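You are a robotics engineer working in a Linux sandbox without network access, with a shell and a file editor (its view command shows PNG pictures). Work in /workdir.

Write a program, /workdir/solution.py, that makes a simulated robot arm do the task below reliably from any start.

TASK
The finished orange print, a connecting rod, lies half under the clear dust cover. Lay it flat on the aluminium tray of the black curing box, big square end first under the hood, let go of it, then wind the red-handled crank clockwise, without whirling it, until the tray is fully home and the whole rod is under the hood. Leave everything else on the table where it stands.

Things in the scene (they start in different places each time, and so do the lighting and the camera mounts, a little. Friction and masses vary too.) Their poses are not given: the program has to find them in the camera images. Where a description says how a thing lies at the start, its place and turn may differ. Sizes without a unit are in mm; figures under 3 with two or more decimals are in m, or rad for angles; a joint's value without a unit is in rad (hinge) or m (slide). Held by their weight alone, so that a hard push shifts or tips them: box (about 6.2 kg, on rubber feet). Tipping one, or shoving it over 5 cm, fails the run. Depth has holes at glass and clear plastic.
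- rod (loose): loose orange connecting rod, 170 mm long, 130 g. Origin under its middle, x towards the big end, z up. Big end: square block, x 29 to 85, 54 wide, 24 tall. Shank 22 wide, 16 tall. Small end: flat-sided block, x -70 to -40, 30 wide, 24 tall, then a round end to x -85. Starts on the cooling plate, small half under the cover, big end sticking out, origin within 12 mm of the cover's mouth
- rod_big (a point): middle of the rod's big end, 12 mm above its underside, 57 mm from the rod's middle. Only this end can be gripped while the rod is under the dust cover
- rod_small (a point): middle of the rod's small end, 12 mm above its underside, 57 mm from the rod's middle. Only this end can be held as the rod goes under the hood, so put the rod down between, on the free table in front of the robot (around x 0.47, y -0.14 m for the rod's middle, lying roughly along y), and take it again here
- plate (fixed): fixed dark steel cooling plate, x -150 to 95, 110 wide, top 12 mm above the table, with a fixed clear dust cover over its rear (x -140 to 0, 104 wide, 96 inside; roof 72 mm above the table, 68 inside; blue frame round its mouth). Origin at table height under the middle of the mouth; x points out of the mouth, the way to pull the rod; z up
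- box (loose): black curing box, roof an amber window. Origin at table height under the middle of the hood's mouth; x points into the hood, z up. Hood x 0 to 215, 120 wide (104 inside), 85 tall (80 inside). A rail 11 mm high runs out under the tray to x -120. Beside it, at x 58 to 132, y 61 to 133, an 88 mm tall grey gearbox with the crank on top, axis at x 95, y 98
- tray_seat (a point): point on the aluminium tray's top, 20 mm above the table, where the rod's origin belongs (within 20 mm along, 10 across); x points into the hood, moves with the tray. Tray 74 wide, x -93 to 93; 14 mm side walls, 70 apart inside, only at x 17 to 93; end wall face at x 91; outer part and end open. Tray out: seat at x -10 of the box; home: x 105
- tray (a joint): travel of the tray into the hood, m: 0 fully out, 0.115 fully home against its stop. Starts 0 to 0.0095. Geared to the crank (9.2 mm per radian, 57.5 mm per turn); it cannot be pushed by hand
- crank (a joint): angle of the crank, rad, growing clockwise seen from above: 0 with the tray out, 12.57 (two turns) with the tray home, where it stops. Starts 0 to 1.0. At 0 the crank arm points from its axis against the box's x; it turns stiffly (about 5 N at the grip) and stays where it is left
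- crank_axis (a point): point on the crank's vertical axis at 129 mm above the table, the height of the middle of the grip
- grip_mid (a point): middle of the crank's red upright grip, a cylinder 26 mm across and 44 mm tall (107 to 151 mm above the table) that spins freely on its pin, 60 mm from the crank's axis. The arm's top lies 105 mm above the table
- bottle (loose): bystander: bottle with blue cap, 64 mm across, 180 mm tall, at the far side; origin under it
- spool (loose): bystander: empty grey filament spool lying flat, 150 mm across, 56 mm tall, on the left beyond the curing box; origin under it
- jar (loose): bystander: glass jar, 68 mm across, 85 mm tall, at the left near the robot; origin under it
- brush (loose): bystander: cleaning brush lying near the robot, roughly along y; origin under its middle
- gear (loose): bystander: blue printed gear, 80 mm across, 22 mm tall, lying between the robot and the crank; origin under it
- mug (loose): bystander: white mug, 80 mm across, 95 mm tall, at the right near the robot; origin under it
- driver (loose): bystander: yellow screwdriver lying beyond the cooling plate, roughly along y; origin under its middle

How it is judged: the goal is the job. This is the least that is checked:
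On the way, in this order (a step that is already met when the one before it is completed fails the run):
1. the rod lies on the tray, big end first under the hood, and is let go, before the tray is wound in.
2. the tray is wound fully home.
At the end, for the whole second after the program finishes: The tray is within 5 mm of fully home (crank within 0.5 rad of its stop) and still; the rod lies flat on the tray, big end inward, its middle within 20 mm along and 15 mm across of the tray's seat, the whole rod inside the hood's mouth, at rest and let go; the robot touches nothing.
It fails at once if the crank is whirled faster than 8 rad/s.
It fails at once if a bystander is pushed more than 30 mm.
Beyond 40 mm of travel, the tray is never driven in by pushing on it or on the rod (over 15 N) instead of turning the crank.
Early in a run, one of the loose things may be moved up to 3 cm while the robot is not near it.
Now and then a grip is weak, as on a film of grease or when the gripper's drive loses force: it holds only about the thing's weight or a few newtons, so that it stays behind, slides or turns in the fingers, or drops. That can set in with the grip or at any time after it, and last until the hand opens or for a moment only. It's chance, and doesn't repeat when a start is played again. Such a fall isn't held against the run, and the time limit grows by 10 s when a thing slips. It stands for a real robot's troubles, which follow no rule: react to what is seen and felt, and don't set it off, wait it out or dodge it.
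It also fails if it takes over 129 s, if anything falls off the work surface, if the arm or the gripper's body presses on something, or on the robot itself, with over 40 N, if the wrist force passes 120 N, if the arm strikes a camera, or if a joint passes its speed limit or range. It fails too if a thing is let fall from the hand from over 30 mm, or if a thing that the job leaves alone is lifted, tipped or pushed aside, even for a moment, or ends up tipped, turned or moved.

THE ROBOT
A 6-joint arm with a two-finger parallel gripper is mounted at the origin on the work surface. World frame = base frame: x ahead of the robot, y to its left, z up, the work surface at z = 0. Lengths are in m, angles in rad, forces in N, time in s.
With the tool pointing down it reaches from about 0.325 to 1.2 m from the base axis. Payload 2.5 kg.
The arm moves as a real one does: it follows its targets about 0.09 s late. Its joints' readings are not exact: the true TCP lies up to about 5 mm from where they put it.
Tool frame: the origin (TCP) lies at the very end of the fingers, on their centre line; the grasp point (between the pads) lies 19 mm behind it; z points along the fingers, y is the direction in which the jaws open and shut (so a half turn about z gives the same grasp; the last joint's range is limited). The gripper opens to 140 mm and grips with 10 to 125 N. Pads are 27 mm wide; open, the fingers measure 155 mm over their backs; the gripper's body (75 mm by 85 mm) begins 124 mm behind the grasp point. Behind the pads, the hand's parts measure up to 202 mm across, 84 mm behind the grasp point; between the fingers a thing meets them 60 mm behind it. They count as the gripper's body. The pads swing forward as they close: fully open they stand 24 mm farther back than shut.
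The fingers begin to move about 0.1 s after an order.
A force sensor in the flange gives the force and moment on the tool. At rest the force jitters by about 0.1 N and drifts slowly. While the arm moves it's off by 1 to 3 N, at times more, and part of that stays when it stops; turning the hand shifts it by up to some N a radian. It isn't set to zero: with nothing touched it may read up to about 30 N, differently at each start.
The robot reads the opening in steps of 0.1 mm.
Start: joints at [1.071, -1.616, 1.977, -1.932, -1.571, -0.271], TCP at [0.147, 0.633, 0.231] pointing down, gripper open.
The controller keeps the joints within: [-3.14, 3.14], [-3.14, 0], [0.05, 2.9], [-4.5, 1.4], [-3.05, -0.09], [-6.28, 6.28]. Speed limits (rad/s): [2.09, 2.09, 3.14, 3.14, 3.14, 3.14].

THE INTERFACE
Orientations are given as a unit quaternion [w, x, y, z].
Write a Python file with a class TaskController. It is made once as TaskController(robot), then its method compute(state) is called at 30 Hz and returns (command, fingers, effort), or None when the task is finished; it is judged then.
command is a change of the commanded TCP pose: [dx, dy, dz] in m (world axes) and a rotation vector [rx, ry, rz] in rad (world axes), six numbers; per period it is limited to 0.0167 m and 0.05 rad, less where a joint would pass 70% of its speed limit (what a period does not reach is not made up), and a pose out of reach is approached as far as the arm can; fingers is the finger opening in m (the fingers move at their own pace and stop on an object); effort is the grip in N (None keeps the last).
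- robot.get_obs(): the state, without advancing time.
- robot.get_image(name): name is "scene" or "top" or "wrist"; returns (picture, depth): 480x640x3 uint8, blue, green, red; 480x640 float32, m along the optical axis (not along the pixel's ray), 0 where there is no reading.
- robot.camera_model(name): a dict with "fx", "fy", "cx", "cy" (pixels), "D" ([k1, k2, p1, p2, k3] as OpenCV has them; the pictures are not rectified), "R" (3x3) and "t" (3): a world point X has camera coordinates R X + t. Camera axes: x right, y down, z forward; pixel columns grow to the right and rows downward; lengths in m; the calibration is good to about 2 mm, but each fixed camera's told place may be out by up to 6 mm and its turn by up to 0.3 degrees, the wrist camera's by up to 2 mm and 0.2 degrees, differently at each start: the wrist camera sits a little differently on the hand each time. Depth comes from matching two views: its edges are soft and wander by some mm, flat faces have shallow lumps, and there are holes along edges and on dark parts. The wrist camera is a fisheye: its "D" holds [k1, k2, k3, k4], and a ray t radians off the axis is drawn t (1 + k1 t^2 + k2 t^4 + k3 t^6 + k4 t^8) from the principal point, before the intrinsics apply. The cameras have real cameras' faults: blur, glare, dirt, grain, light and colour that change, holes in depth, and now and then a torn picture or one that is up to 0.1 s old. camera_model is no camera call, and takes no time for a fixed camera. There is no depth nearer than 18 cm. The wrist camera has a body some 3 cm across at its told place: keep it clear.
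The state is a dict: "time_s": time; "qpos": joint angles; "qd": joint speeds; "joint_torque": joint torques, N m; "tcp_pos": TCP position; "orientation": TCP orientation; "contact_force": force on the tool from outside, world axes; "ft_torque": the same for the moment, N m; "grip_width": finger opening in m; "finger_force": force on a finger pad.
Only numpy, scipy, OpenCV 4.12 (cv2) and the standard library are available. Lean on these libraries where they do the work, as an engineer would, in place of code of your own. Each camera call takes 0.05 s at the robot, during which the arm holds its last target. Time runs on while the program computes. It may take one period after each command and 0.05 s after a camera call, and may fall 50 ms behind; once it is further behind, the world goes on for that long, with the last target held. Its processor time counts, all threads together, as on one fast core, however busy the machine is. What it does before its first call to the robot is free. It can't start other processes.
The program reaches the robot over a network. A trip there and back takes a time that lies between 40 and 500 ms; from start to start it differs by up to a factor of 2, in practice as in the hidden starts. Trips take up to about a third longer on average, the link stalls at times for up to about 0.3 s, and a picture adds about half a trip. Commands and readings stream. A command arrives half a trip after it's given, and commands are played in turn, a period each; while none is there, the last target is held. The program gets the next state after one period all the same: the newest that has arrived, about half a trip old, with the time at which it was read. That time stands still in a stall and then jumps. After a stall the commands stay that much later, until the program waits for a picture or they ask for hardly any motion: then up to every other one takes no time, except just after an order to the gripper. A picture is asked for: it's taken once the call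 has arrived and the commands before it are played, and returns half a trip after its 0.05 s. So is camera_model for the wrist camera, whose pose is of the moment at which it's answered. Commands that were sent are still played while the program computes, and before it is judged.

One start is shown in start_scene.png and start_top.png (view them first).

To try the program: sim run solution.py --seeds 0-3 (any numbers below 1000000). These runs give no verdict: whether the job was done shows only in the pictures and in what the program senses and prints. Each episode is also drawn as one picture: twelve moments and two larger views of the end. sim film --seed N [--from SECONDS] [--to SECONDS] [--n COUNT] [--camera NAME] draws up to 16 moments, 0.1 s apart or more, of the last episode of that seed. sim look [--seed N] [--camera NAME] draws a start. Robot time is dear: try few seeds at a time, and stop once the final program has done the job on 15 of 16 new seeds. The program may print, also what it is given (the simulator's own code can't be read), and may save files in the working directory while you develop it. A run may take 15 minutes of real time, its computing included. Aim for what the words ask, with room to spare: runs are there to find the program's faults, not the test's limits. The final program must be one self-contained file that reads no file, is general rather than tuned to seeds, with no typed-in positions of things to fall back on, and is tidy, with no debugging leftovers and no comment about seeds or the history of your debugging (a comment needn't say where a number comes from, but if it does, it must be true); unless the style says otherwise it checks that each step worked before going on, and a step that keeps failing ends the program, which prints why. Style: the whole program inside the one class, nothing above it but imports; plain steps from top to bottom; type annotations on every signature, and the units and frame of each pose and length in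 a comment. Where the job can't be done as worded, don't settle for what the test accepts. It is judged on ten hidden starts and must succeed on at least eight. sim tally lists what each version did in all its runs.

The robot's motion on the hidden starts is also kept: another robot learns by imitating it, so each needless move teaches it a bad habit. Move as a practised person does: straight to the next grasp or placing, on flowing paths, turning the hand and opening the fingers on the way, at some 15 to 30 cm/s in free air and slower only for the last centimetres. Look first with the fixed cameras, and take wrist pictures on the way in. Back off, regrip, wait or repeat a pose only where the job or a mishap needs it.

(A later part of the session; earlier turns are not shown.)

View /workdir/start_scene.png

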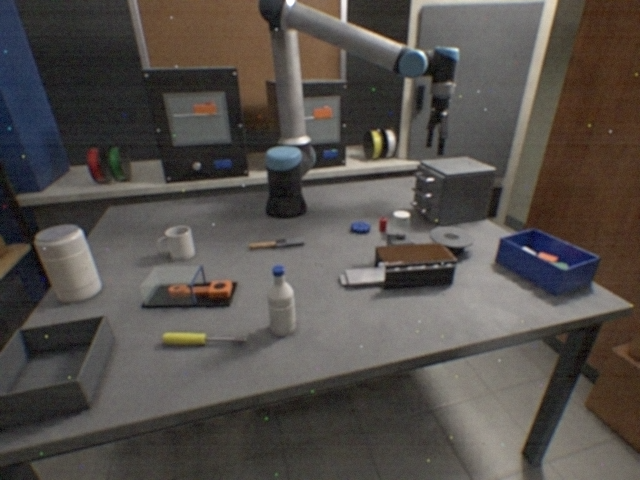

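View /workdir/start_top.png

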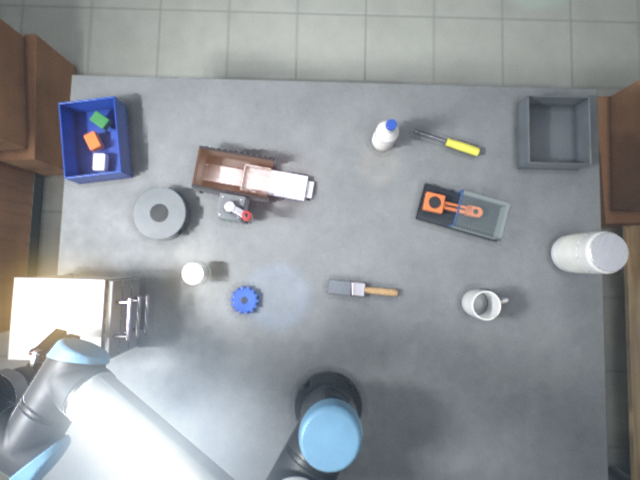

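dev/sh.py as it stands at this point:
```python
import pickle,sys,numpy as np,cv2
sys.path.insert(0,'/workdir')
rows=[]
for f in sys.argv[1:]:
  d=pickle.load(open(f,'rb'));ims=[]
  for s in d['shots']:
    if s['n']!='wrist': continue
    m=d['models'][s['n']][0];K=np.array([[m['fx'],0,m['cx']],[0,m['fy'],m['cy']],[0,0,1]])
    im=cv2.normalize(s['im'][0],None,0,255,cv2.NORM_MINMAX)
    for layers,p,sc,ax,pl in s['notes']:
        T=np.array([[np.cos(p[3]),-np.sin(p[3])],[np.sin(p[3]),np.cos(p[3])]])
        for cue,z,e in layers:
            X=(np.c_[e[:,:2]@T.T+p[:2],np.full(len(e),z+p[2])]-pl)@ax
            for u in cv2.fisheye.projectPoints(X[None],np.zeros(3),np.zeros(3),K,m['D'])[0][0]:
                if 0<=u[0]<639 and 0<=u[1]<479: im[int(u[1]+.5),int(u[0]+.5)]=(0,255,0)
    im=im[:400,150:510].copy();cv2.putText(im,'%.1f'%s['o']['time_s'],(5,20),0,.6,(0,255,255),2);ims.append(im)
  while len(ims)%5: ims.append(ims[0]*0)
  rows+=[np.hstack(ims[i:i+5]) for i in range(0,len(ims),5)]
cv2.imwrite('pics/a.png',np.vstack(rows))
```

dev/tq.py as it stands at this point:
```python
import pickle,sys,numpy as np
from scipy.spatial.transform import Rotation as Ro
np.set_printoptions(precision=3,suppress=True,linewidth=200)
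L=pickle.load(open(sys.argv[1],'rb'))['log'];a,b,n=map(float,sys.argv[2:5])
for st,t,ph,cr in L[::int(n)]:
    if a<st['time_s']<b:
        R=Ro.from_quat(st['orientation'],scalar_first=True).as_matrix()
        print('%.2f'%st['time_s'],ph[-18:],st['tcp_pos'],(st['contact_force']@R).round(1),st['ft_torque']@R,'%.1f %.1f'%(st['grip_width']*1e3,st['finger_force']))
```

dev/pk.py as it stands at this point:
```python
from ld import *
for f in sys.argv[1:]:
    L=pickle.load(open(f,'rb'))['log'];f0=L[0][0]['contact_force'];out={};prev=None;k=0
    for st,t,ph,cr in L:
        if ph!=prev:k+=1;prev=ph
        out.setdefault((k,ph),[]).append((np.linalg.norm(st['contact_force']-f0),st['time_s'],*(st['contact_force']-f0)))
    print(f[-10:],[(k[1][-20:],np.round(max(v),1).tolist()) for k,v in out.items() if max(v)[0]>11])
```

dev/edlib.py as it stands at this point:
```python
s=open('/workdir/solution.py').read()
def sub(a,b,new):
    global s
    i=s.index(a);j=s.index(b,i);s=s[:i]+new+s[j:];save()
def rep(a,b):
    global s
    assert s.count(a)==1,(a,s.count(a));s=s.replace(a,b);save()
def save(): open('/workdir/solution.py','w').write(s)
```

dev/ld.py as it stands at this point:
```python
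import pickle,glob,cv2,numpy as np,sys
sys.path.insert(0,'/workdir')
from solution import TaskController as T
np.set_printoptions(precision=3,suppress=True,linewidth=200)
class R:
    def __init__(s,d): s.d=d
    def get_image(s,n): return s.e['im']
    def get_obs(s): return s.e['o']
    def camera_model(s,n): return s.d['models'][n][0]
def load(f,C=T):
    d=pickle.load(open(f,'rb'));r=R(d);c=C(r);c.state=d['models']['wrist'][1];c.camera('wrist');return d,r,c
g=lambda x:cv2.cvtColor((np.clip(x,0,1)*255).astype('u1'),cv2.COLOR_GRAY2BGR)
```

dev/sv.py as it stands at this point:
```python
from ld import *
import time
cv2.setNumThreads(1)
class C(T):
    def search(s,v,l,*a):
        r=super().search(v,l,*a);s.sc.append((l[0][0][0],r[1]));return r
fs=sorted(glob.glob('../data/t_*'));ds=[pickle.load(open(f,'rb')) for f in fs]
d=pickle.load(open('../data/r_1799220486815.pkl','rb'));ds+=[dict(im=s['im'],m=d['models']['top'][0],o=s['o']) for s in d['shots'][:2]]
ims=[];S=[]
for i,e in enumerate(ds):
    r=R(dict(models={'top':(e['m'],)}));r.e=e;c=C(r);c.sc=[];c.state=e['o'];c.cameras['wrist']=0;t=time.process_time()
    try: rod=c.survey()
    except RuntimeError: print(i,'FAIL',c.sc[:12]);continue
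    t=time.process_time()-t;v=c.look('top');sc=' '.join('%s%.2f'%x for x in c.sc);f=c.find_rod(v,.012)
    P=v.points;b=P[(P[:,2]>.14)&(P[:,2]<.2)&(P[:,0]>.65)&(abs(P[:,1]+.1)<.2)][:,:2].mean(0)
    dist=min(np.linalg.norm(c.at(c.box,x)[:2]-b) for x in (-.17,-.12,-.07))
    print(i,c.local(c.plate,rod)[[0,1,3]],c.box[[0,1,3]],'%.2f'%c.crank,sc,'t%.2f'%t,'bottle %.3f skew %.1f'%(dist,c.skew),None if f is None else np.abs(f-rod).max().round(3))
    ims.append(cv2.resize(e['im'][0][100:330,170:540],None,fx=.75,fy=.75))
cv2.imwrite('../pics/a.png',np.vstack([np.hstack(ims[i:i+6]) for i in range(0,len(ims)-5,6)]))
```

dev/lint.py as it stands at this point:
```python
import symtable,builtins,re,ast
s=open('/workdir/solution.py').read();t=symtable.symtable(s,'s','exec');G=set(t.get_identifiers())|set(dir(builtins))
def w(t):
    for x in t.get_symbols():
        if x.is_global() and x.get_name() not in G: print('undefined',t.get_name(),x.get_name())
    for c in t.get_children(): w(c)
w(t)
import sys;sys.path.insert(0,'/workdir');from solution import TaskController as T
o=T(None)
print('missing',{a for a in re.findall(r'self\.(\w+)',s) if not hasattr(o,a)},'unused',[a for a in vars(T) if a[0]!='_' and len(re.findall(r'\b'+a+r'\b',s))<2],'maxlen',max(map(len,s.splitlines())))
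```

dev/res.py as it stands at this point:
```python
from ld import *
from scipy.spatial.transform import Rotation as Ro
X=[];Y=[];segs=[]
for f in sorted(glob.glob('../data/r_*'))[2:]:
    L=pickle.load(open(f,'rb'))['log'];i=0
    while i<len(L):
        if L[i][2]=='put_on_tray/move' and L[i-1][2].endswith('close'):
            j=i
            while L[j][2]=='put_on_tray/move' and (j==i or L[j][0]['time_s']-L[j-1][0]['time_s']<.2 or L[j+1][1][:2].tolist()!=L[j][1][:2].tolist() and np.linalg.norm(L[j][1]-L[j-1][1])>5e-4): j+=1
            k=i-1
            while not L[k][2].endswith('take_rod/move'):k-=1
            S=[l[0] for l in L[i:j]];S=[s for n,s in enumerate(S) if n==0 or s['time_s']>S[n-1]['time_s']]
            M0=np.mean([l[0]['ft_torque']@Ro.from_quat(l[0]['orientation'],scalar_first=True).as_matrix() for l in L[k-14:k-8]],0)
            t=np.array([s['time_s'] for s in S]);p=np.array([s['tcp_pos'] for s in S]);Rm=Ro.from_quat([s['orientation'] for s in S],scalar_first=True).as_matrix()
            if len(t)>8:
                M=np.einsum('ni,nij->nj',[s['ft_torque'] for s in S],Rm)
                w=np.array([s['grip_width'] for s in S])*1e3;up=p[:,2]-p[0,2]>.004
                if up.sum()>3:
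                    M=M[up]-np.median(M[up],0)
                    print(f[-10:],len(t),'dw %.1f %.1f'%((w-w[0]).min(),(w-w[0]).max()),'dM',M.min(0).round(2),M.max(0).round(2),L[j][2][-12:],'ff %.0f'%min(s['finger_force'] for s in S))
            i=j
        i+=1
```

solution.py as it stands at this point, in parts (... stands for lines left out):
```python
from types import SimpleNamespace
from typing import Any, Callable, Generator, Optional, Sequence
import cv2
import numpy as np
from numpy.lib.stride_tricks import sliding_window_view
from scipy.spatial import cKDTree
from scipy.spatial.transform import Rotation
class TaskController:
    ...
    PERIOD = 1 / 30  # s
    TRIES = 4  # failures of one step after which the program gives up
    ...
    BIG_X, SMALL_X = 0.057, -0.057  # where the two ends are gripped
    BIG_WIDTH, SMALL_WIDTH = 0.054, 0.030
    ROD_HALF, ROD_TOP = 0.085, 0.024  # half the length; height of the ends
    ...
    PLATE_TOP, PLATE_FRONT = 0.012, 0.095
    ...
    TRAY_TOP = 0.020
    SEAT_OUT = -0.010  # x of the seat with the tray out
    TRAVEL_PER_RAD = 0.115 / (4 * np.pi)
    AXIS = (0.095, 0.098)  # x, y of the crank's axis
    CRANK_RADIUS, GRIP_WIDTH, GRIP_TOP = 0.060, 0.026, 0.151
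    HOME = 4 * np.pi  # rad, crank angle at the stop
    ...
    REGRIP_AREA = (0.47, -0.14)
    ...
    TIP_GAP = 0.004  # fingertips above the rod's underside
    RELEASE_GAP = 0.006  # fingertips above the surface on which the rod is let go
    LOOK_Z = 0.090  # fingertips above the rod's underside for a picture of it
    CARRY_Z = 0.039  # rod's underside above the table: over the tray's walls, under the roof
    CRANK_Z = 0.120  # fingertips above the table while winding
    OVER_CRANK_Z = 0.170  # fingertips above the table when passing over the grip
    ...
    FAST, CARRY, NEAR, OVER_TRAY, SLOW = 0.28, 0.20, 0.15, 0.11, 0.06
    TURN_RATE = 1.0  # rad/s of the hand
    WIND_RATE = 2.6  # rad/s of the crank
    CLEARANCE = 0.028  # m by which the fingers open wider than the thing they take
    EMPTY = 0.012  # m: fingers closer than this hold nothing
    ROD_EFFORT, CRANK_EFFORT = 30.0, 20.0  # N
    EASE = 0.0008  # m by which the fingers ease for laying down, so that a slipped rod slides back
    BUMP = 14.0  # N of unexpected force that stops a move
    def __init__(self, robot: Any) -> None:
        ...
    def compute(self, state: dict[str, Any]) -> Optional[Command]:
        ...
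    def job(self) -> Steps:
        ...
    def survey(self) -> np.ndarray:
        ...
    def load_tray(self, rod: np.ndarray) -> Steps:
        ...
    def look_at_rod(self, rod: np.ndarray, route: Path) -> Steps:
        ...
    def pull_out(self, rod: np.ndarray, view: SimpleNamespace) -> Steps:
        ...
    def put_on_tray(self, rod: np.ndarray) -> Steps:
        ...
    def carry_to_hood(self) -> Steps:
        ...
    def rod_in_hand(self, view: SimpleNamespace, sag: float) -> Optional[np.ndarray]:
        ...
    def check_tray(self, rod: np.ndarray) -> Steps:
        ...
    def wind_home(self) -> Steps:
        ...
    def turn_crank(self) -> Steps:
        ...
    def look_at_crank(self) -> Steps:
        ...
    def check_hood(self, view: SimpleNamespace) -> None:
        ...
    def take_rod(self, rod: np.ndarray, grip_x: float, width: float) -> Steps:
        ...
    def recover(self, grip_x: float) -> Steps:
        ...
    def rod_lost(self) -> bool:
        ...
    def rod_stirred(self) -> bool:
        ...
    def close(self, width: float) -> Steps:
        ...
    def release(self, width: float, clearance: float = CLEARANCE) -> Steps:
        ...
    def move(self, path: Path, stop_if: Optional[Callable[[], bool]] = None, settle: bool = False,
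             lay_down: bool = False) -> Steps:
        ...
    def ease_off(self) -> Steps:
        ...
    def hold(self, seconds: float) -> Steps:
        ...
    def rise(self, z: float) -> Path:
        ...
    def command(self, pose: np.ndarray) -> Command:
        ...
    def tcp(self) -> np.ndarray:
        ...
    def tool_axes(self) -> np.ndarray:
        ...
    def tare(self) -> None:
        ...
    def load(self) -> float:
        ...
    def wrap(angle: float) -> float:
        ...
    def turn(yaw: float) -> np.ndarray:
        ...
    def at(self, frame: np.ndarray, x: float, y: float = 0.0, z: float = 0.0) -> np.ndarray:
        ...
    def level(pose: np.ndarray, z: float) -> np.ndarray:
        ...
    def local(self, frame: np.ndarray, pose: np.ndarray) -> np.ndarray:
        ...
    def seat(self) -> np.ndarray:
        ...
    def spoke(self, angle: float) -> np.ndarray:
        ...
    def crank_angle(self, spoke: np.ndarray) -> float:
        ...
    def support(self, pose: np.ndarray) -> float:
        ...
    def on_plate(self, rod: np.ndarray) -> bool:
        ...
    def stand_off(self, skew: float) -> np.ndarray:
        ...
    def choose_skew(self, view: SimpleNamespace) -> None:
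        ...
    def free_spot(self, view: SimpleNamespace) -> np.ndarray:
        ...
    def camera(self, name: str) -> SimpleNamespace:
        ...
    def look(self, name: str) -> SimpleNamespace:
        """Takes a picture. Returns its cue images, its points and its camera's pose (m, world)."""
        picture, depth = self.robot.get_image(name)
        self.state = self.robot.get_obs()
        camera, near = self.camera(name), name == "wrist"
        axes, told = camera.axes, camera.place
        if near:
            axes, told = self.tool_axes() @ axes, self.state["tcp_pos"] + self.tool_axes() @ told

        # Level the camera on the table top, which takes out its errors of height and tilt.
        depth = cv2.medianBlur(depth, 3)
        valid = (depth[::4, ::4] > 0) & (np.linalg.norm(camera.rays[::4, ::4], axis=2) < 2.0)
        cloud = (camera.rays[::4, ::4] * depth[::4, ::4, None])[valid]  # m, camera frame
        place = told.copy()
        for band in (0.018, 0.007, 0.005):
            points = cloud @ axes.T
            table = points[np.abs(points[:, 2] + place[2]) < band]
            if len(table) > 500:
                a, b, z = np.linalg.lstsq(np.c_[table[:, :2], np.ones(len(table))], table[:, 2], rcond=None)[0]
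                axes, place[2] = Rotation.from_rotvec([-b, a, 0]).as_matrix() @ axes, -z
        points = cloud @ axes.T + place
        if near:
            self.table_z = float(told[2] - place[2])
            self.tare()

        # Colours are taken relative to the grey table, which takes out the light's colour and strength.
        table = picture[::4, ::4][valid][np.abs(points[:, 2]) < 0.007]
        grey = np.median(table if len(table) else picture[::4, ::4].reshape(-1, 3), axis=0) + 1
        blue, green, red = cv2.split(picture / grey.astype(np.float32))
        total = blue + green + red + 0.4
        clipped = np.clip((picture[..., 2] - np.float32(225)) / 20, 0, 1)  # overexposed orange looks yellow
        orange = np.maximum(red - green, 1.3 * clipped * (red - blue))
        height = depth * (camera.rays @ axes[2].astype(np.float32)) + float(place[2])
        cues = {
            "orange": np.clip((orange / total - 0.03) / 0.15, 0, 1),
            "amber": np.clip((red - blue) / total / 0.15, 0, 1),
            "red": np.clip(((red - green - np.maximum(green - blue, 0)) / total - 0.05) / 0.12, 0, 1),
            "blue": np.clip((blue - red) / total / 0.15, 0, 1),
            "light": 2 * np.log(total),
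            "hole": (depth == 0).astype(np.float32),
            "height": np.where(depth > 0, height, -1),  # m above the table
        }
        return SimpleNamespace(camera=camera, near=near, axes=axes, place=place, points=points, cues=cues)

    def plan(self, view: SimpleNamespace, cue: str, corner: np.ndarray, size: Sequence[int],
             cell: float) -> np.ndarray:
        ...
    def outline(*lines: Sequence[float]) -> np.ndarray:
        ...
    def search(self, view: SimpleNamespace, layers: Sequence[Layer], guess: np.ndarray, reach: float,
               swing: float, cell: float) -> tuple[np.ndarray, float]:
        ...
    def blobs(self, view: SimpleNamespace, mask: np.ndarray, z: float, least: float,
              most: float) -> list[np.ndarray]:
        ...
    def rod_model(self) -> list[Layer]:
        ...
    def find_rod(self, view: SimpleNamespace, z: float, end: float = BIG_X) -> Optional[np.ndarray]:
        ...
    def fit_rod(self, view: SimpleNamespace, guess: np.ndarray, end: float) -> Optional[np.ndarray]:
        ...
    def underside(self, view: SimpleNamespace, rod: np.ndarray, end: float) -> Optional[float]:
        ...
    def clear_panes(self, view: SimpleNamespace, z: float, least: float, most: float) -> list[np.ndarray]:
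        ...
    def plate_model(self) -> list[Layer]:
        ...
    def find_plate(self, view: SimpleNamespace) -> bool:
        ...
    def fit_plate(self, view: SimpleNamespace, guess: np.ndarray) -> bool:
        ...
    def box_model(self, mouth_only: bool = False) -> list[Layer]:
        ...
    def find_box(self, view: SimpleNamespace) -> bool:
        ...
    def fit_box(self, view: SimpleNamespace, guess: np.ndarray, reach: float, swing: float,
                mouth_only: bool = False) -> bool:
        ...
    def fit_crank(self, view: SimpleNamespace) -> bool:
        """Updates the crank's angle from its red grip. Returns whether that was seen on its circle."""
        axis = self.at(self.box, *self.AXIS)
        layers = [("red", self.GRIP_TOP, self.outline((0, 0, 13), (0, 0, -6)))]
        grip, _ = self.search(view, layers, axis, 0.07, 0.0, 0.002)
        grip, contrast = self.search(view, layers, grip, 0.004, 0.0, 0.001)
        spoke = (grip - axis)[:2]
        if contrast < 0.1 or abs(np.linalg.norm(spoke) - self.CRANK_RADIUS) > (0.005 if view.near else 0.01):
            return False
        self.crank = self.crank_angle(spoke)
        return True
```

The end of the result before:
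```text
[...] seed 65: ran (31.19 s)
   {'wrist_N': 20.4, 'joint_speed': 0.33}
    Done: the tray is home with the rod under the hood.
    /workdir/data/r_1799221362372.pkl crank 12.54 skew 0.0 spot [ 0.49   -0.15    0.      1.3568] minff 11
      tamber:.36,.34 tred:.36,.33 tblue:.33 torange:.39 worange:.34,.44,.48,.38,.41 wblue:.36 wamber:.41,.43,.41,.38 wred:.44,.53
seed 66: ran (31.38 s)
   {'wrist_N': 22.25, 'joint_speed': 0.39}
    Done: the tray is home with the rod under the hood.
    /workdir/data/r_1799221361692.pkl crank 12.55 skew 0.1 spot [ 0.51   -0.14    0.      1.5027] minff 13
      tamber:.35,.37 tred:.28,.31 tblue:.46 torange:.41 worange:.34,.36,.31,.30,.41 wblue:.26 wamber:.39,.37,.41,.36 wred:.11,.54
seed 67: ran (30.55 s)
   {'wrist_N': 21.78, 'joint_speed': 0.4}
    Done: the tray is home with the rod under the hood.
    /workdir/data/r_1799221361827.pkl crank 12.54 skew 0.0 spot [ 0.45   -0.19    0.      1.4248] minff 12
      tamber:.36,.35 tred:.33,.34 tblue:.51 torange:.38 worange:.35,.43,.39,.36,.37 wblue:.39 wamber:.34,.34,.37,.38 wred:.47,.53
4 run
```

```bash
cd /workdir; python3 dev/sh.py data/r_1799221373395.pkl data/r_1799221361692.pkl;python3 dev/tq.py data/r_1799221373395.pkl 14 16.2 2; python3 dev/pk.py data/r_17992213[67]*; grep -A18 'seed 66: ran' dev/last.txt
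```

View /workdir/pics/a.png

```text
14.04 carry_to_hood/move [ 0.468 -0.198  0.001] [-2.3 -3.6 -2.8] [-0.103 -0.133  0.055] 28.7 30.7
14.11 carry_to_hood/move [ 0.468 -0.198  0.001] [-2.3 -3.7 -2.8] [-0.123 -0.14   0.061] 28.7 30.7
14.18 carry_to_hood/move [ 0.468 -0.198  0.001] [-2.3 -3.4 -2.6] [-0.154 -0.159  0.066] 28.7 30.7
14.23 carry_to_hood/move [ 0.467 -0.198  0.001] [-2.2 -3.6  0.2] [-0.031 -0.073  0.083] 28.7 30.4
14.29 carry_to_hood/move [ 0.467 -0.197  0.002] [-1.9 -3.7  2.3] [ 0.056 -0.191  0.04 ] 28.7 30.3
14.36 carry_to_hood/move [ 0.467 -0.197  0.005] [-1.4 -4.3  2.4] [ 0.071 -0.173  0.044] 28.7 30.3
14.43 carry_to_hood/move [ 0.467 -0.197  0.011] [-2.  -4.3  2.6] [ 0.094 -0.17   0.054] 28.7 30.3
14.51 carry_to_hood/move [ 0.467 -0.197  0.02 ] [-2.6 -5.   1.6] [ 0.147 -0.244  0.047] 28.7 30.3
14.57 carry_to_hood/move [ 0.469 -0.196  0.029] [-2.6 -5.3 -0.7] [ 0.18  -0.263  0.052] 28.7 30.3
14.63 carry_to_hood/move [ 0.472 -0.193  0.034] [-3.7 -5.6  0.7] [ 0.279 -0.355  0.047] 28.7 30.3
14.71 carry_to_hood/move [ 0.479 -0.187  0.038] [-3.4 -5.2  0.3] [ 0.223 -0.308  0.034] 28.7 30.3
14.78 carry_to_hood/move [ 0.488 -0.179  0.039] [-3.  -5.1  1.4] [ 0.145 -0.221  0.049] 28.7 30.3
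14.83 carry_to_hood/move [ 0.496 -0.172  0.039] [-2.2 -3.8  1.5] [ 0.1   -0.192  0.056] 28.7 30.3
14.91 carry_to_hood/move [ 0.506 -0.163  0.04 ] [-2.8 -3.3  1.7] [ 0.11  -0.185  0.053] 28.7 30.3
14.97 carry_to_hood/move [ 0.516 -0.154  0.04 ] [-2.9 -3.7 -0.4] [ 0.112 -0.031  0.051] 28.7 30.1
15.03 carry_to_hood/hold [ 0.525 -0.146  0.04 ] [-2.3 -3.5 -0.4] [0.091 0.082 0.063] 28.5 29.3
15.11 carry_to_hood/hold [ 0.536 -0.136  0.04 ] [-3.1 -3.6  1. ] [ 0.107 -0.109  0.037] 28.4 29.3
15.18 _tray/recover/hold [ 0.546 -0.127  0.04 ] [-1.9 -3.2  0.2] [ 0.089 -0.085  0.046] 28.4 29.3
15.80 _tray/recover/hold [ 0.577 -0.098  0.04 ] [-2.6 -3.8  0.3] [0.104 0.004 0.035] 28.4 29.3
15.86 _tray/recover/hold [ 0.577 -0.098  0.04 ] [-2.9 -4.1  0.3] [0.108 0.018 0.045] 28.4 29.3
15.93 _tray/recover/hold [ 0.577 -0.098  0.04 ] [-3.  -3.9  0.2] [0.096 0.008 0.023] 28.4 29.3
16.00 _tray/recover/hold [ 0.577 -0.098  0.04 ] [-2.8 -4.1  0.2] [0.104 0.021 0.04 ] 28.4 29.3
16.07 _tray/recover/hold [ 0.577 -0.098  0.04 ] [-2.8 -4.1  0.2] [0.099 0.002 0.017] 28.4 29.3
16.12 _tray/recover/move [ 0.577 -0.098  0.04 ] [-2.8 -3.9  0.2] [0.087 0.026 0.023] 28.4 29.3
361692.pkl [('l_out/take_rod/close', [14.4, 7.2, -6.3, 1.2, 12.8]), ('turn_crank', [20.0, 22.7, 16.8, 0.1, -10.8]), ('turn_crank/ease_off', [17.5, 27.9, 14.9, 0.8, -9.3]), ('release', [22.7, 28.0, 18.9, 1.7, -12.5])]
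361827.pkl [('close', [12.3, 21.2, -6.2, -2.8, 10.3]), ('turn_crank', [14.7, 25.9, 7.8, 1.6, -12.3]), ('turn_crank/ease_off', [21.6, 27.1, 16.7, -1.4, -13.6]), ('release', [23.1, 27.1, 18.2, -1.4, -14.2])]
362372.pkl [('l_out/take_rod/close', [17.5, 7.1, -1.9, 2.5, 17.2]), ('close', [12.3, 21.8, 11.9, -2.6, 1.3]), ('turn_crank', [15.3, 22.8, 9.7, -9.0, -7.7]), ('turn_crank/ease_off', [19.5, 27.8, 15.8, -1.0, -11.4]), ('release', [22.5, 27.8, 18.1, -1.0, -13.2])]
373395.pkl [('ecover/move/ease_off', [24.8, 18.3, -2.8, 3.5, 24.4]), ('tray/recover/release', [28.2, 18.7, -3.6, 1.0, 27.9]), ('turn_crank', [12.1, 31.2, 8.9, -4.7, -6.7]), ('turn_crank/ease_off', [19.2, 36.2, 15.2, 0.4, -11.7]), ('release', [22.2, 36.3, 17.5, 0.3, -13.6])]
seed 66: ran (31.38 s)
  peaks (forces smoothed over 0.04 s; joint_speed as a share of its limit): {'wrist_N': 22.25, 'joint_speed': 0.39}
  printed:
       0.7 top amber [0.6657 0.1257 0.     1.6392] 0.35 crank 0.50
       0.7 top red [0.557  0.1551 0.     1.6392] 0.28 crank 0.50
       0.7 top blue [ 0.5133 -0.395   0.      1.3662] 0.46 crank 0.14
       0.7 top orange [ 0.5049 -0.3963  0.012   1.3768] 0.41 crank 0.14
       5.5 wrist orange [ 0.5087 -0.3969  0.0123  1.3741] 0.34 crank 0.14
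       5.5 wrist blue [ 0.516  -0.3982  0.      1.3641] 0.26 crank 0.14
       11.7 wrist orange [ 0.5086 -0.1412  0.0001  1.5184] 0.36 crank 0.14
       13.4 top amber [0.6739 0.1121 0.     1.6341] 0.37 crank 0.14
       13.4 top red [0.566  0.1403 0.     1.6341] 0.31 crank 0.14
       16.2 wrist orange [ 0.6737 -0.0003  0.0392  1.5269] 0.31 crank 0.13
       16.2 wrist amber [0.6818 0.1118 0.     1.6239] 0.39 crank 0.13
       16.2 wrist amber [0.6816 0.1116 0.     1.6291] 0.37 crank 0.13
       19.7 wrist orange [0.6827 0.0994 0.0203 1.6165] 0.30 crank 0.13
       19.7 wrist amber [0.6819 0.1116 0.     1.6292] 0.41 crank 0.13
       19.7 wrist red [0.5741 0.1414 0.     1.6292] 0.11 crank 0.13
       29.9 wrist amber [0.6796 0.1121 0.     1.627 ] 0.36 crank 12.58
```

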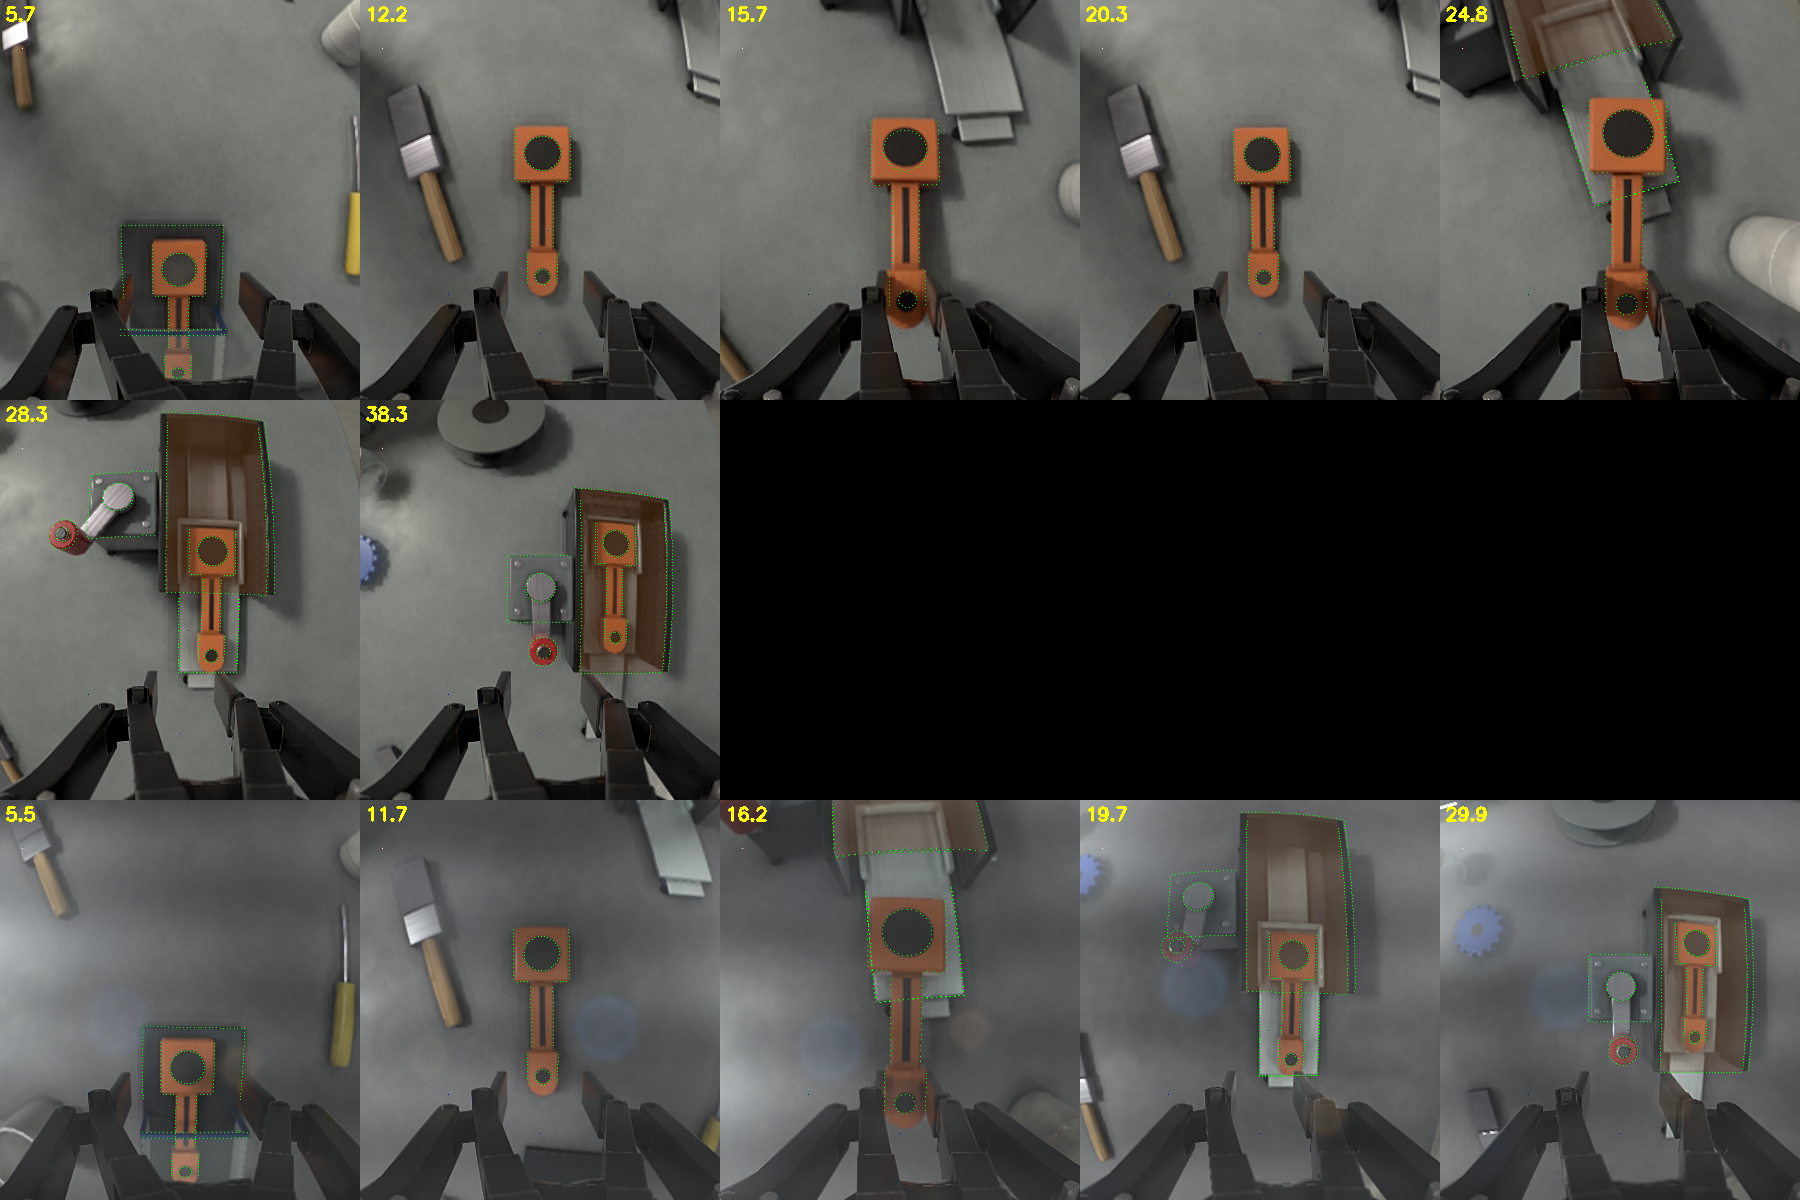

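```bash
cd /workdir/dev; python3 - <<'E'
from edlib import *
rep('''        layers = [("red", self.GRIP_TOP, self.outline((0, 0, 13), (0, 0, -6)))]
''','''        layers = [("red", self.GRIP_TOP, self.outline((0, 0, 13), (0, 0, -6))),
                  ("height", self.GRIP_TOP, self.outline((0, 0, 13)))]
''')
rep("/ total - 0.05) / 0.12","/ total - 0.03) / 0.12")
E
cat > reg2.py <<'E'
from ld import *
class C(T):
    def search(s,*a):
        r=super().search(*a);s.r=r;return r
o=[]
for f in sorted(glob.glob('../data/r_*'))[2:]:
    d,r,c=load(f,C)
    for s in d['shots']:
        n={x[0][0][0]:x for x in s['notes']}
        if 'red' in n and 'amber' in n:
            r.e=s;v=c.look(s['n']);c.box=n['amber'][1];ok=c.fit_crank(v)
            o.append((v.near,ok,c.r[1],np.linalg.norm((c.r[0]-n['red'][1])[:2])*1e3,np.linalg.norm((c.r[0]-c.at(c.box,*c.AXIS))[:2])*1e3))
o=np.array(o)
for k in (0,1): print(k,(o[:,0]==k).sum(),'\n',np.percentile(o[o[:,0]==k][:,1:],[0,5,50,100],axis=0))
E
python3 reg2.py; python3 sv.py | grep -c FAIL; python3 sv.py | grep -o 'r0\.[0-9]* b' | sort | head -3; python3 lint.py; sed -n '480,$p' ../solution.py
```

```text
0 78 
 [[ 1.     0.142  0.091 57.785]
 [ 1.     0.156  0.199 58.393]
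 [ 1.     0.191  0.775 60.114]
 [ 1.     0.312  3.94  62.415]]
1 74 
 [[ 1.     0.335  0.016 57.888]
 [ 1.     0.439  0.139 58.197]
 [ 1.     0.502  0.49  59.147]
 [ 1.     0.537  1.317 60.186]]
0
r0.15 b
r0.16 b
r0.16 b
missing set() unused ['compute'] maxlen 116
    def tcp(self) -> np.ndarray:
        """The measured TCP pose, world."""
        x_axis = self.tool_axes()[:, 0]
        return np.r_[self.state["tcp_pos"] - [0, 0, self.table_z], np.arctan2(x_axis[1], x_axis[0])]

    def tool_axes(self) -> np.ndarray:
        """The measured tool axes as columns, world."""
        return Rotation.from_quat(self.state["orientation"], scalar_first=True).as_matrix()

    def tare(self) -> None:
        """Takes the present force and moment readings as those with nothing touched."""
        self.unloaded = self.state["contact_force"].copy()
        self.unloaded_moment = self.state["ft_torque"] @ self.tool_axes()

    def load(self) -> float:
        """The size of the force on the tool, N."""
        return float(np.linalg.norm(self.state["contact_force"] - self.unloaded))

    # ------------------------------------------------------------------ geometry

    @staticmethod
    def wrap(angle: float) -> float:
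        return (angle + np.pi) % (2 * np.pi) - np.pi

    @staticmethod
    def turn(yaw: float) -> np.ndarray:
        """The 2 x 2 rotation by yaw (rad)."""
        return np.array([[np.cos(yaw), -np.sin(yaw)], [np.sin(yaw), np.cos(yaw)]])

    def at(self, frame: np.ndarray, x: float, y: float = 0.0, z: float = 0.0) -> np.ndarray:
        """The world pose of the point x, y, z (m) of a frame, turned like the frame."""
        return frame + np.r_[self.turn(frame[3]) @ [x, y], z, 0.0]

    @staticmethod
    def level(pose: np.ndarray, z: float) -> np.ndarray:
        """The pose at another height z (m above the table)."""
        return np.r_[pose[:2], z, pose[3]]

    def local(self, frame: np.ndarray, pose: np.ndarray) -> np.ndarray:
        """A world pose in a frame."""
        offset = pose - frame
        return np.r_[offset[:2] @ self.turn(frame[3]), offset[2], self.wrap(offset[3])]

    def seat(self) -> np.ndarray:
        """The pose of the tray's seat, world."""
        return self.at(self.box, self.SEAT_OUT + self.TRAVEL_PER_RAD * self.crank, 0, self.TRAY_TOP)

    def spoke(self, angle: float) -> np.ndarray:
        """The unit vector (x, y, world) from the crank's axis to its grip at a crank angle (rad)."""
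        return -self.turn(self.box[3] - angle)[:, 0]

    def crank_angle(self, spoke: np.ndarray) -> float:
        """The crank angle (rad), nearest the last known, with the grip along spoke (x, y, world)."""
        return self.crank + self.wrap(self.box[3] - np.arctan2(-spoke[1], -spoke[0]) - self.crank)

    def support(self, pose: np.ndarray) -> float:
        """The height (m) of the surface under a world pose: tray, plate or table."""
        x, y = self.local(self.seat(), pose)[:2]
        if abs(x) < 0.093 and abs(y) < 0.037:
            return self.TRAY_TOP
        x, y = self.local(self.plate, pose)[:2]
        return self.PLATE_TOP if x < self.PLATE_FRONT and abs(y) < 0.055 else 0.0

    def on_plate(self, rod: np.ndarray) -> bool:
        """Whether the rod's small end is still over the plate, too near the cover to be gripped."""
        x, y = self.local(self.plate, self.at(rod, -0.075))[:2]
        return x < self.PLATE_FRONT and abs(y) < 0.07

    def stand_off(self, skew: float) -> np.ndarray:
        """The TCP pose that holds the rod's big end just short of the hood, turned by skew (rad)."""
        big_end = self.at(self.box, -0.056, 0, self.CARRY_Z + self.TIP_GAP) - [0, 0, 0, skew]
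        return self.at(big_end, self.SMALL_X - self.BIG_X)

    def choose_skew(self, view: SimpleNamespace) -> None:
        """Sets the least skew at which the hand passes the tall things, such as the bottle, in a top picture."""
        height = view.cues["height"]
        tall = cv2.morphologyEx(((height > 0.10) & (height < 0.21)).astype(np.uint8), cv2.MORPH_OPEN,
                                np.ones((5, 5), np.uint8))
        things = [thing for thing in self.blobs(view, tall, 0.14, 0.001, 0.01)
                  if np.linalg.norm((thing - self.target)[:2]) > 0.1]  # not the hand itself
        goal = self.at(self.seat(), self.SMALL_X)
        half_hand, radius = np.array([0.038, 0.062]), 0.032  # m: along tool x and y; of a thing
        skews, costs = np.linspace(0, 0.7, 8), []
        for skew in skews:
            gaps = [np.linalg.norm(np.maximum(np.abs(self.local(hand, thing)[:2]) - half_hand, 0)) - radius
                    for hand in np.linspace(self.stand_off(skew), goal, 5) for thing in things]
            costs.append(0.005 * skew + sum(max(0.02 - gap, 0) for gap in gaps))
        self.skew = float(skews[np.argmin(costs)])

    def free_spot(self, view: SimpleNamespace) -> np.ndarray:
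        """The rod pose nearest the regrip area that leaves room for the rod and the open fingers."""
        yaw = self.plate[3] + self.wrap(self.box[3] - self.plate[3]) / 2
        points = view.points[(view.points[:, 2] > 0.006) & (view.points[:, 2] < 0.08), :2]
        x, y = ((points - self.plate[:2]) @ self.turn(self.plate[3])).T
        loose = cKDTree(points[(x > self.PLATE_FRONT + 0.035) | (np.abs(y) > 0.07)])
        plate = cKDTree([self.at(self.plate, self.PLATE_FRONT, y)[:2] for y in np.linspace(-0.055, 0.055, 12)])

        shifts = np.mgrid[-0.06:0.061:0.01, -0.06:0.061:0.01].reshape(2, -1).T
        spine = np.outer(np.linspace(self.SMALL_X, self.BIG_X, 7), self.turn(yaw)[:, 0])
        spines = self.REGRIP_AREA + shifts[:, None] + spine  # m, world: candidate, point, xy
        room, plate_room = (things.query(spines)[0].min(axis=1) for things in (loose, plate))
        hood_room = (self.box[:2] - spines[:, -1]) @ self.turn(self.box[3])[:, 0]  # to swing in before it
        lacking = np.maximum(np.array([0.062 - room, 0.050 - plate_room, 0.070 - hood_room]), 0).sum(axis=0)
        cost = np.linalg.norm(shifts, axis=1) + 1.5 * np.maximum(0.09 - room, 0) + 5 * lacking
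        return np.r_[self.REGRIP_AREA + shifts[np.argmin(cost)], 0.0, yaw]

    # ------------------------------------------------------------------ seeing

    def camera(self, name: str) -> SimpleNamespace:
        """A camera's lens, its pixels' rays, and its pose (world; tool frame for the wrist camera)."""
        if name not in self.cameras:
            model = self.robot.camera_model(name)
            lens = cv2.fisheye if name == "wrist" else cv2
            matrix = np.array([[model["fx"], 0, model["cx"]], [0, model["fy"], model["cy"]], [0, 0, 1]])
            pixels = np.mgrid[1.5:640:4, 1.5:480:4].T.reshape(-1, 1, 2)
            rays = lens.undistortPoints(pixels, matrix, np.asarray(model["D"])).reshape(120, 160, 2)
            rays = cv2.resize(np.dstack([rays, np.ones((120, 160))]).astype(np.float32), (640, 480))
            axes = np.transpose(model["R"])
            place = -axes @ model["t"]
            if name == "wrist":
                tool = self.tool_axes()
                axes, place = tool.T @ axes, tool.T @ (place - self.state["tcp_pos"])
            self.cameras[name] = SimpleNamespace(lens=lens, matrix=matrix, distortion=np.asarray(model["D"]),
                                                 rays=rays, axes=axes, place=place)
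        return self.cameras[name]

    def look(self, name: str) -> SimpleNamespace:
        """Takes a picture. Returns its cue images, its points and its camera's pose (m, world)."""
        picture, depth = self.robot.get_image(name)
        self.state = self.robot.get_obs()
        camera, near = self.camera(name), name == "wrist"
        axes, told = camera.axes, camera.place
        if near:
            axes, told = self.tool_axes() @ axes, self.state["tcp_pos"] + self.tool_axes() @ told

        # Level the camera on the table top, which takes out its errors of height and tilt.
        depth = cv2.medianBlur(depth, 3)
        valid = (depth[::4, ::4] > 0) & (np.linalg.norm(camera.rays[::4, ::4], axis=2) < 2.0)
        cloud = (camera.rays[::4, ::4] * depth[::4, ::4, None])[valid]  # m, camera frame
        place = told.copy()
        for band in (0.018, 0.007, 0.005):
            points = cloud @ axes.T
            table = points[np.abs(points[:, 2] + place[2]) < band]
            if len(table) > 500:
                a, b, z = np.linalg.lstsq(np.c_[table[:, :2], np.ones(len(table))], table[:, 2], rcond=None)[0]
                axes, place[2] = Rotation.from_rotvec([-b, a, 0]).as_matrix() @ axes, -z
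        points = cloud @ axes.T + place
        if near:
            self.table_z = float(told[2] - place[2])
            self.tare()

        # Colours are taken relative to the grey table, which takes out the light's colour and strength.
        table = picture[::4, ::4][valid][np.abs(points[:, 2]) < 0.007]
        grey = np.median(table if len(table) else picture[::4, ::4].reshape(-1, 3), axis=0) + 1
        blue, green, red = cv2.split(picture / grey.astype(np.float32))
        total = blue + green + red + 0.4
        clipped = np.clip((picture[..., 2] - np.float32(225)) / 20, 0, 1)  # overexposed orange looks yellow
        orange = np.maximum(red - green, 1.3 * clipped * (red - blue))
        height = depth * (camera.rays @ axes[2].astype(np.float32)) + float(place[2])
        cues = {
            "orange": np.clip((orange / total - 0.03) / 0.15, 0, 1),
            "amber": np.clip((red - blue) / total / 0.15, 0, 1),
            "red": np.clip(((red - green - np.maximum(green - blue, 0)) / total - 0.03) / 0.12, 0, 1),
            "blue": np.clip((blue - red) / total / 0.15, 0, 1),
            "light": 2 * np.log(total),
            "hole": (depth == 0).astype(np.float32),
            "height": np.where(depth > 0, height, -1),  # m above the table
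        }
        return SimpleNamespace(camera=camera, near=near, axes=axes, place=place, points=points, cues=cues)

    def plan(self, view: SimpleNamespace, cue: str, corner: np.ndarray, size: Sequence[int],
             cell: float) -> np.ndarray:
        """A cue on the level plane through corner (a pose): size cells of cell (m) along its x and y."""
        along = np.vstack([self.turn(corner[3]) * cell, [0, 0]])
        to_camera = view.axes.T @ np.column_stack([along, corner[:3] - view.place])
        camera = view.camera
        maps = camera.lens.initUndistortRectifyMap(camera.matrix, camera.distortion, np.linalg.inv(to_camera),
                                                   np.eye(3), tuple(size), cv2.CV_32FC1)
        smooth = cv2.INTER_NEAREST if cue == "height" else cv2.INTER_LINEAR
        return cv2.remap(view.cues[cue], *maps, smooth, borderMode=cv2.BORDER_REPLICATE)

    @staticmethod
    def outline(*lines: Sequence[float]) -> np.ndarray:
        """Edge samples [x, y (m), normal towards the cue] of lines given in mm, in a thing's frame.

        A line is (x0, y0, x1, y1) with the cue on its left, or a circle (x, y, radius) with the
        cue inside it, or outside it for a negative radius.
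        """
        samples = []
        for line in lines:
            if len(line) == 3:
                angles = np.linspace(0, 2 * np.pi, int(2 * abs(line[2])), endpoint=False)
                spokes = np.c_[np.cos(angles), np.sin(angles)]
                samples.append(np.c_[(line[:2] + abs(line[2]) * spokes) / 1000, -np.sign(line[2]) * spokes])
            else:
                dx, dy = line[2] - line[0], line[3] - line[1]
                length = np.hypot(dx, dy)
                points = np.linspace(line[:2], line[2:], int(length / 4) + 2) / 1000
                samples.append(np.c_[points, np.tile([-dy / length, dx / length], (len(points), 1))])
        return np.vstack(samples)

    def search(self, view: SimpleNamespace, layers: Sequence[Layer], guess: np.ndarray, reach: float,
               swing: float, cell: float) -> tuple[np.ndarray, float]:
        """Slides a model's edges over the cues, within reach (m) and swing (rad) of the guessed pose.

        cell (m) is the step. Returns the best pose, and the edges' mean contrast there (0 to 0.7).
        """
        span = round(reach / cell)
        yaw_step = cell / 0.1
        yaws = np.arange(-round(swing / yaw_step), round(swing / yaw_step) + 1) * yaw_step
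        turns = np.array([self.turn(yaw).T for yaw in yaws])
        scores = np.zeros((len(yaws), 2 * span + 1, 2 * span + 1), np.float32)
        for cue, z, edges in layers:
            sides = np.stack([edges[:, :2] / cell + edges[:, 2:], edges[:, :2] / cell - edges[:, 2:]])
            cells = np.round(sides @ turns[:, None]).astype(int)  # yaw, side, sample, xy
            low, high = cells.min(axis=(0, 1, 2)), cells.max(axis=(0, 1, 2))
            corner = self.at(guess, *((low - span) * cell), z)
            image = self.plan(view, cue, corner, high - low + 2 * span + 1, cell)
            if cue == "height":  # 1 where the surface is about as high as this layer
                image = np.clip((0.010 - np.abs(image - float(corner[2]))) / 0.004, 0, 1)
            windows = sliding_window_view(cv2.GaussianBlur(image, (0, 0), 1.0), scores.shape[1:])
            for score, (inner, outer) in zip(scores, cells - low):
                contrast = windows[inner[:, 1], inner[:, 0]] - windows[outer[:, 1], outer[:, 0]]
                score += (np.minimum(np.abs(contrast), 0.7) if cue == "light" else contrast).sum(axis=0)
        scores /= sum(len(edges) for _, _, edges in layers)

        # The centroid of the peak gives the pose to a fraction of a step.
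        peak = np.array(np.unravel_index(np.argmax(scores), scores.shape))
        best = float(scores.max())
        top = np.argwhere(scores >= best - 0.15 * abs(best))
        top = top[np.abs(top - peak).max(axis=1) <= 3]
        k, y, x = np.average(top, axis=0, weights=scores[tuple(top.T)] - best + 0.15 * abs(best) + 1e-9)
        pose = self.at(guess, (x - span) * cell, (y - span) * cell)
        pose[3] = self.wrap(pose[3] + yaws[0] + k * yaw_step)
        return pose, best

    def blobs(self, view: SimpleNamespace, mask: np.ndarray, z: float, least: float,
              most: float) -> list[np.ndarray]:
        """Poses, x along the long side, of a mask's patches of least to most m^2 at height z (m)."""
        poses = []
        for contour in cv2.findContours(mask.astype(np.uint8), cv2.RETR_EXTERNAL, cv2.CHAIN_APPROX_SIMPLE)[0]:
            rays = view.camera.rays[contour[:, 0, 1], contour[:, 0, 0]] @ view.axes.T
            if len(rays) < 4 or rays[:, 2].max() > -0.1:
                continue
            points = (view.place + rays * (z - view.place[2]) / rays[:, 2:])[:, :2].astype(np.float32)
            centre, (length, width), degrees = cv2.minAreaRect(points)
            if least < length * width < most and 0.3 < np.hypot(*centre) < 1.0:
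                poses.append(np.r_[centre, 0.0, np.radians(degrees + 90 * (width > length))])
        return poses

    def rod_model(self) -> list[Layer]:
        ends = self.outline((32, -27, 82, -27), (82, 27, 32, 27), (29, 24, 29, 14), (29, -14, 29, -24),
                            (57, 0, -17), (-70, -15, -42, -15), (-42, 15, -70, 15), (-65, 0, -7.5))
        shank = self.outline((-35, -11, 24, -11), (24, 11, -35, 11))
        return [("orange", self.ROD_TOP, ends), ("orange", 0.016, shank)]

    def find_rod(self, view: SimpleNamespace, z: float, end: float = BIG_X) -> Optional[np.ndarray]:
        """The pose of the rod, lying about z (m) above the table anywhere in the picture: see fit_rod."""
        mask = cv2.morphologyEx((cv2.blur(view.cues["orange"], (3, 3)) > 0.6).astype(np.uint8),
                                cv2.MORPH_CLOSE, np.ones((5, 5), np.uint8))
        found = [self.search(view, self.rod_model(), blob + [0, 0, z, 0], 0.064, np.pi, 0.004)
                 for blob in self.blobs(view, mask, z + self.ROD_TOP, 0.002, 0.014)]
        return self.fit_rod(view, max(found, key=lambda fit: fit[1])[0], end) if found else None

    def fit_rod(self, view: SimpleNamespace, guess: np.ndarray, end: float) -> Optional[np.ndarray]:
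        """The pose of the rod near a guessed pose; z is its underside's at x = end (m, rod frame)."""
        rod, contrast = self.search(view, self.rod_model(), guess, 0.045, 0.3, 0.003)
        if view.near:
            z = self.underside(view, rod, end)
            if z is not None:  # slide the pose along the line of sight to that height
                sight = rod[:3] + [0, 0, self.ROD_TOP] - view.place
                rod[:3] += sight * (z - rod[2]) / sight[2]
            rod, contrast = self.search(view, self.rod_model(), rod, 0.007, 0.06, 0.001)
        return rod if contrast > 0.16 else None

    def underside(self, view: SimpleNamespace, rod: np.ndarray, end: float) -> Optional[float]:
        """The height (m) of the rod's underside at x = end (m, rod frame), if the depth shows it."""
        half = 0.37 * (self.BIG_WIDTH if end > 0 else self.SMALL_WIDTH)
        heights = self.plan(view, "height", self.at(rod, end - half, -half, self.ROD_TOP), (13, 13), half / 6)
        heights = heights[(heights > 0.018) & (heights < 0.09)]
        return float(np.median(heights)) - self.ROD_TOP if len(heights) > 40 else None

    def clear_panes(self, view: SimpleNamespace, z: float, least: float, most: float) -> list[np.ndarray]:
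        """Poses, both ways round, of the holes in the depth of least to most m^2 at height z (m)."""
        holes = cv2.morphologyEx(view.cues["hole"], cv2.MORPH_OPEN, np.ones((13, 13), np.uint8))
        return [pane + [0, 0, 0, flip] for pane in self.blobs(view, holes, z, least, most) for flip in (0, np.pi)]

    def plate_model(self) -> list[Layer]:
        """The cover's blue frame and the open part of the plate."""
        return [("blue", 0.072, self.outline((2, -50, 2, 50), (-4, 50, -4, -50))),
                ("light", self.PLATE_TOP, self.outline((15, -55, 95, -55), (95, -55, 95, 55), (95, 55, 15, 55)))]

    def find_plate(self, view: SimpleNamespace) -> bool:
        """Finds the plate anywhere in a top picture, starting from the cover's hole in the depth."""
        layers = self.plate_model() + [("hole", 0.072, self.outline((-140, -52, -5, -52), (-5, 52, -140, 52)))]
        found = [self.search(view, layers, self.at(cover, 0.07), 0.033, 0.2, 0.003)
                 for cover in self.clear_panes(view, 0.06, 0.011, 0.024)
                 if np.linalg.norm((cover - self.at(self.box, 0.105))[:2]) > 0.1]  # not the box's roof
        return bool(found) and self.fit_plate(view, max(found, key=lambda fit: fit[1])[0])

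    def fit_plate(self, view: SimpleNamespace, guess: np.ndarray) -> bool:
        """Updates the plate's pose from near a guessed pose. Returns whether it was seen."""
        reach, cell = (0.018, 0.0015) if view.near else (0.005, 0.0025)
        plate, contrast = self.search(view, self.plate_model(), guess, reach, 0.05, cell)
        if contrast < 0.15:
            return False
        self.plate = plate
        return True

    def box_model(self, mouth_only: bool = False) -> list[Layer]:
        """Roof, rim, gearbox, hub and tray; with mouth_only, what is seen from low before the hood."""
        length = 50 if mouth_only else 200  # mm of the roof
        roof = self.outline((0, 50, 0, -50), (4, -52, length, -52), (length, 52, 4, 52))
        layers = [("amber", 0.085, roof)]
        if mouth_only:  # the rim is too near for depth, so the roof's hole has only its front edge
            layers += [("hole", 0.085, self.outline((-2, 24, -2, -24)))] * 3
        else:
            rim = self.outline((4, -60, 212, -60), (215, -58, 215, 58),
                               (132, 64, 132, 131), (130, 133, 60, 133), (58, 131, 58, 64))
            layers += [("hole", 0.085, roof), ("height", 0.086, rim), ("height", 0.106, self.outline((95, 98, 15)))]
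        end = (self.SEAT_OUT + self.TRAVEL_PER_RAD * self.crank) * 1000 - 93  # mm, the tray's outer end
        if end < -20:
            tray = self.outline((end, -37, -5, -37), (-5, 37, end, 37), (end, 37, end, -37))
            layers += [("height", self.TRAY_TOP + 0.002, tray), ("light", self.TRAY_TOP, tray)]
        return layers

    def find_box(self, view: SimpleNamespace) -> bool:
        """Finds box and crank anywhere in a top picture, starting from the roof's hole in the depth."""
        found = [self.search(view, self.box_model(), self.at(roof, -0.105), 0.028, 0.16, 0.004)
                 for roof in self.clear_panes(view, 0.085, 0.017, 0.035)]
        return (bool(found) and self.fit_box(view, max(found, key=lambda fit: fit[1])[0], 0.006, 0.04)
                and self.fit_crank(view))

    def fit_box(self, view: SimpleNamespace, guess: np.ndarray, reach: float, swing: float,
                mouth_only: bool = False) -> bool:
        """Updates the box's pose from within reach (m) and swing (rad) of a guess. Returns whether seen."""
        layers = self.box_model(mouth_only)
        box, _ = self.search(view, layers, guess, reach, swing, 0.003)
        box, contrast = self.search(view, layers, box, 0.004, 0.03, 0.001 if view.near else 0.002)
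        if contrast < 0.13:
            return False
        self.box = box
        return True

    def fit_crank(self, view: SimpleNamespace) -> bool:
        """Updates the crank's angle from its red grip. Returns whether that was seen on its circle."""
        axis = self.at(self.box, *self.AXIS)
        layers = [("red", self.GRIP_TOP, self.outline((0, 0, 13), (0, 0, -6))),
                  ("height", self.GRIP_TOP, self.outline((0, 0, 13)))]
        grip, _ = self.search(view, layers, axis, 0.07, 0.0, 0.002)
        grip, contrast = self.search(view, layers, grip, 0.004, 0.0, 0.001)
        spoke = (grip - axis)[:2]
        if contrast < 0.1 or abs(np.linalg.norm(spoke) - self.CRANK_RADIUS) > (0.005 if view.near else 0.01):
            return False
        self.crank = self.crank_angle(spoke)
        return True
```

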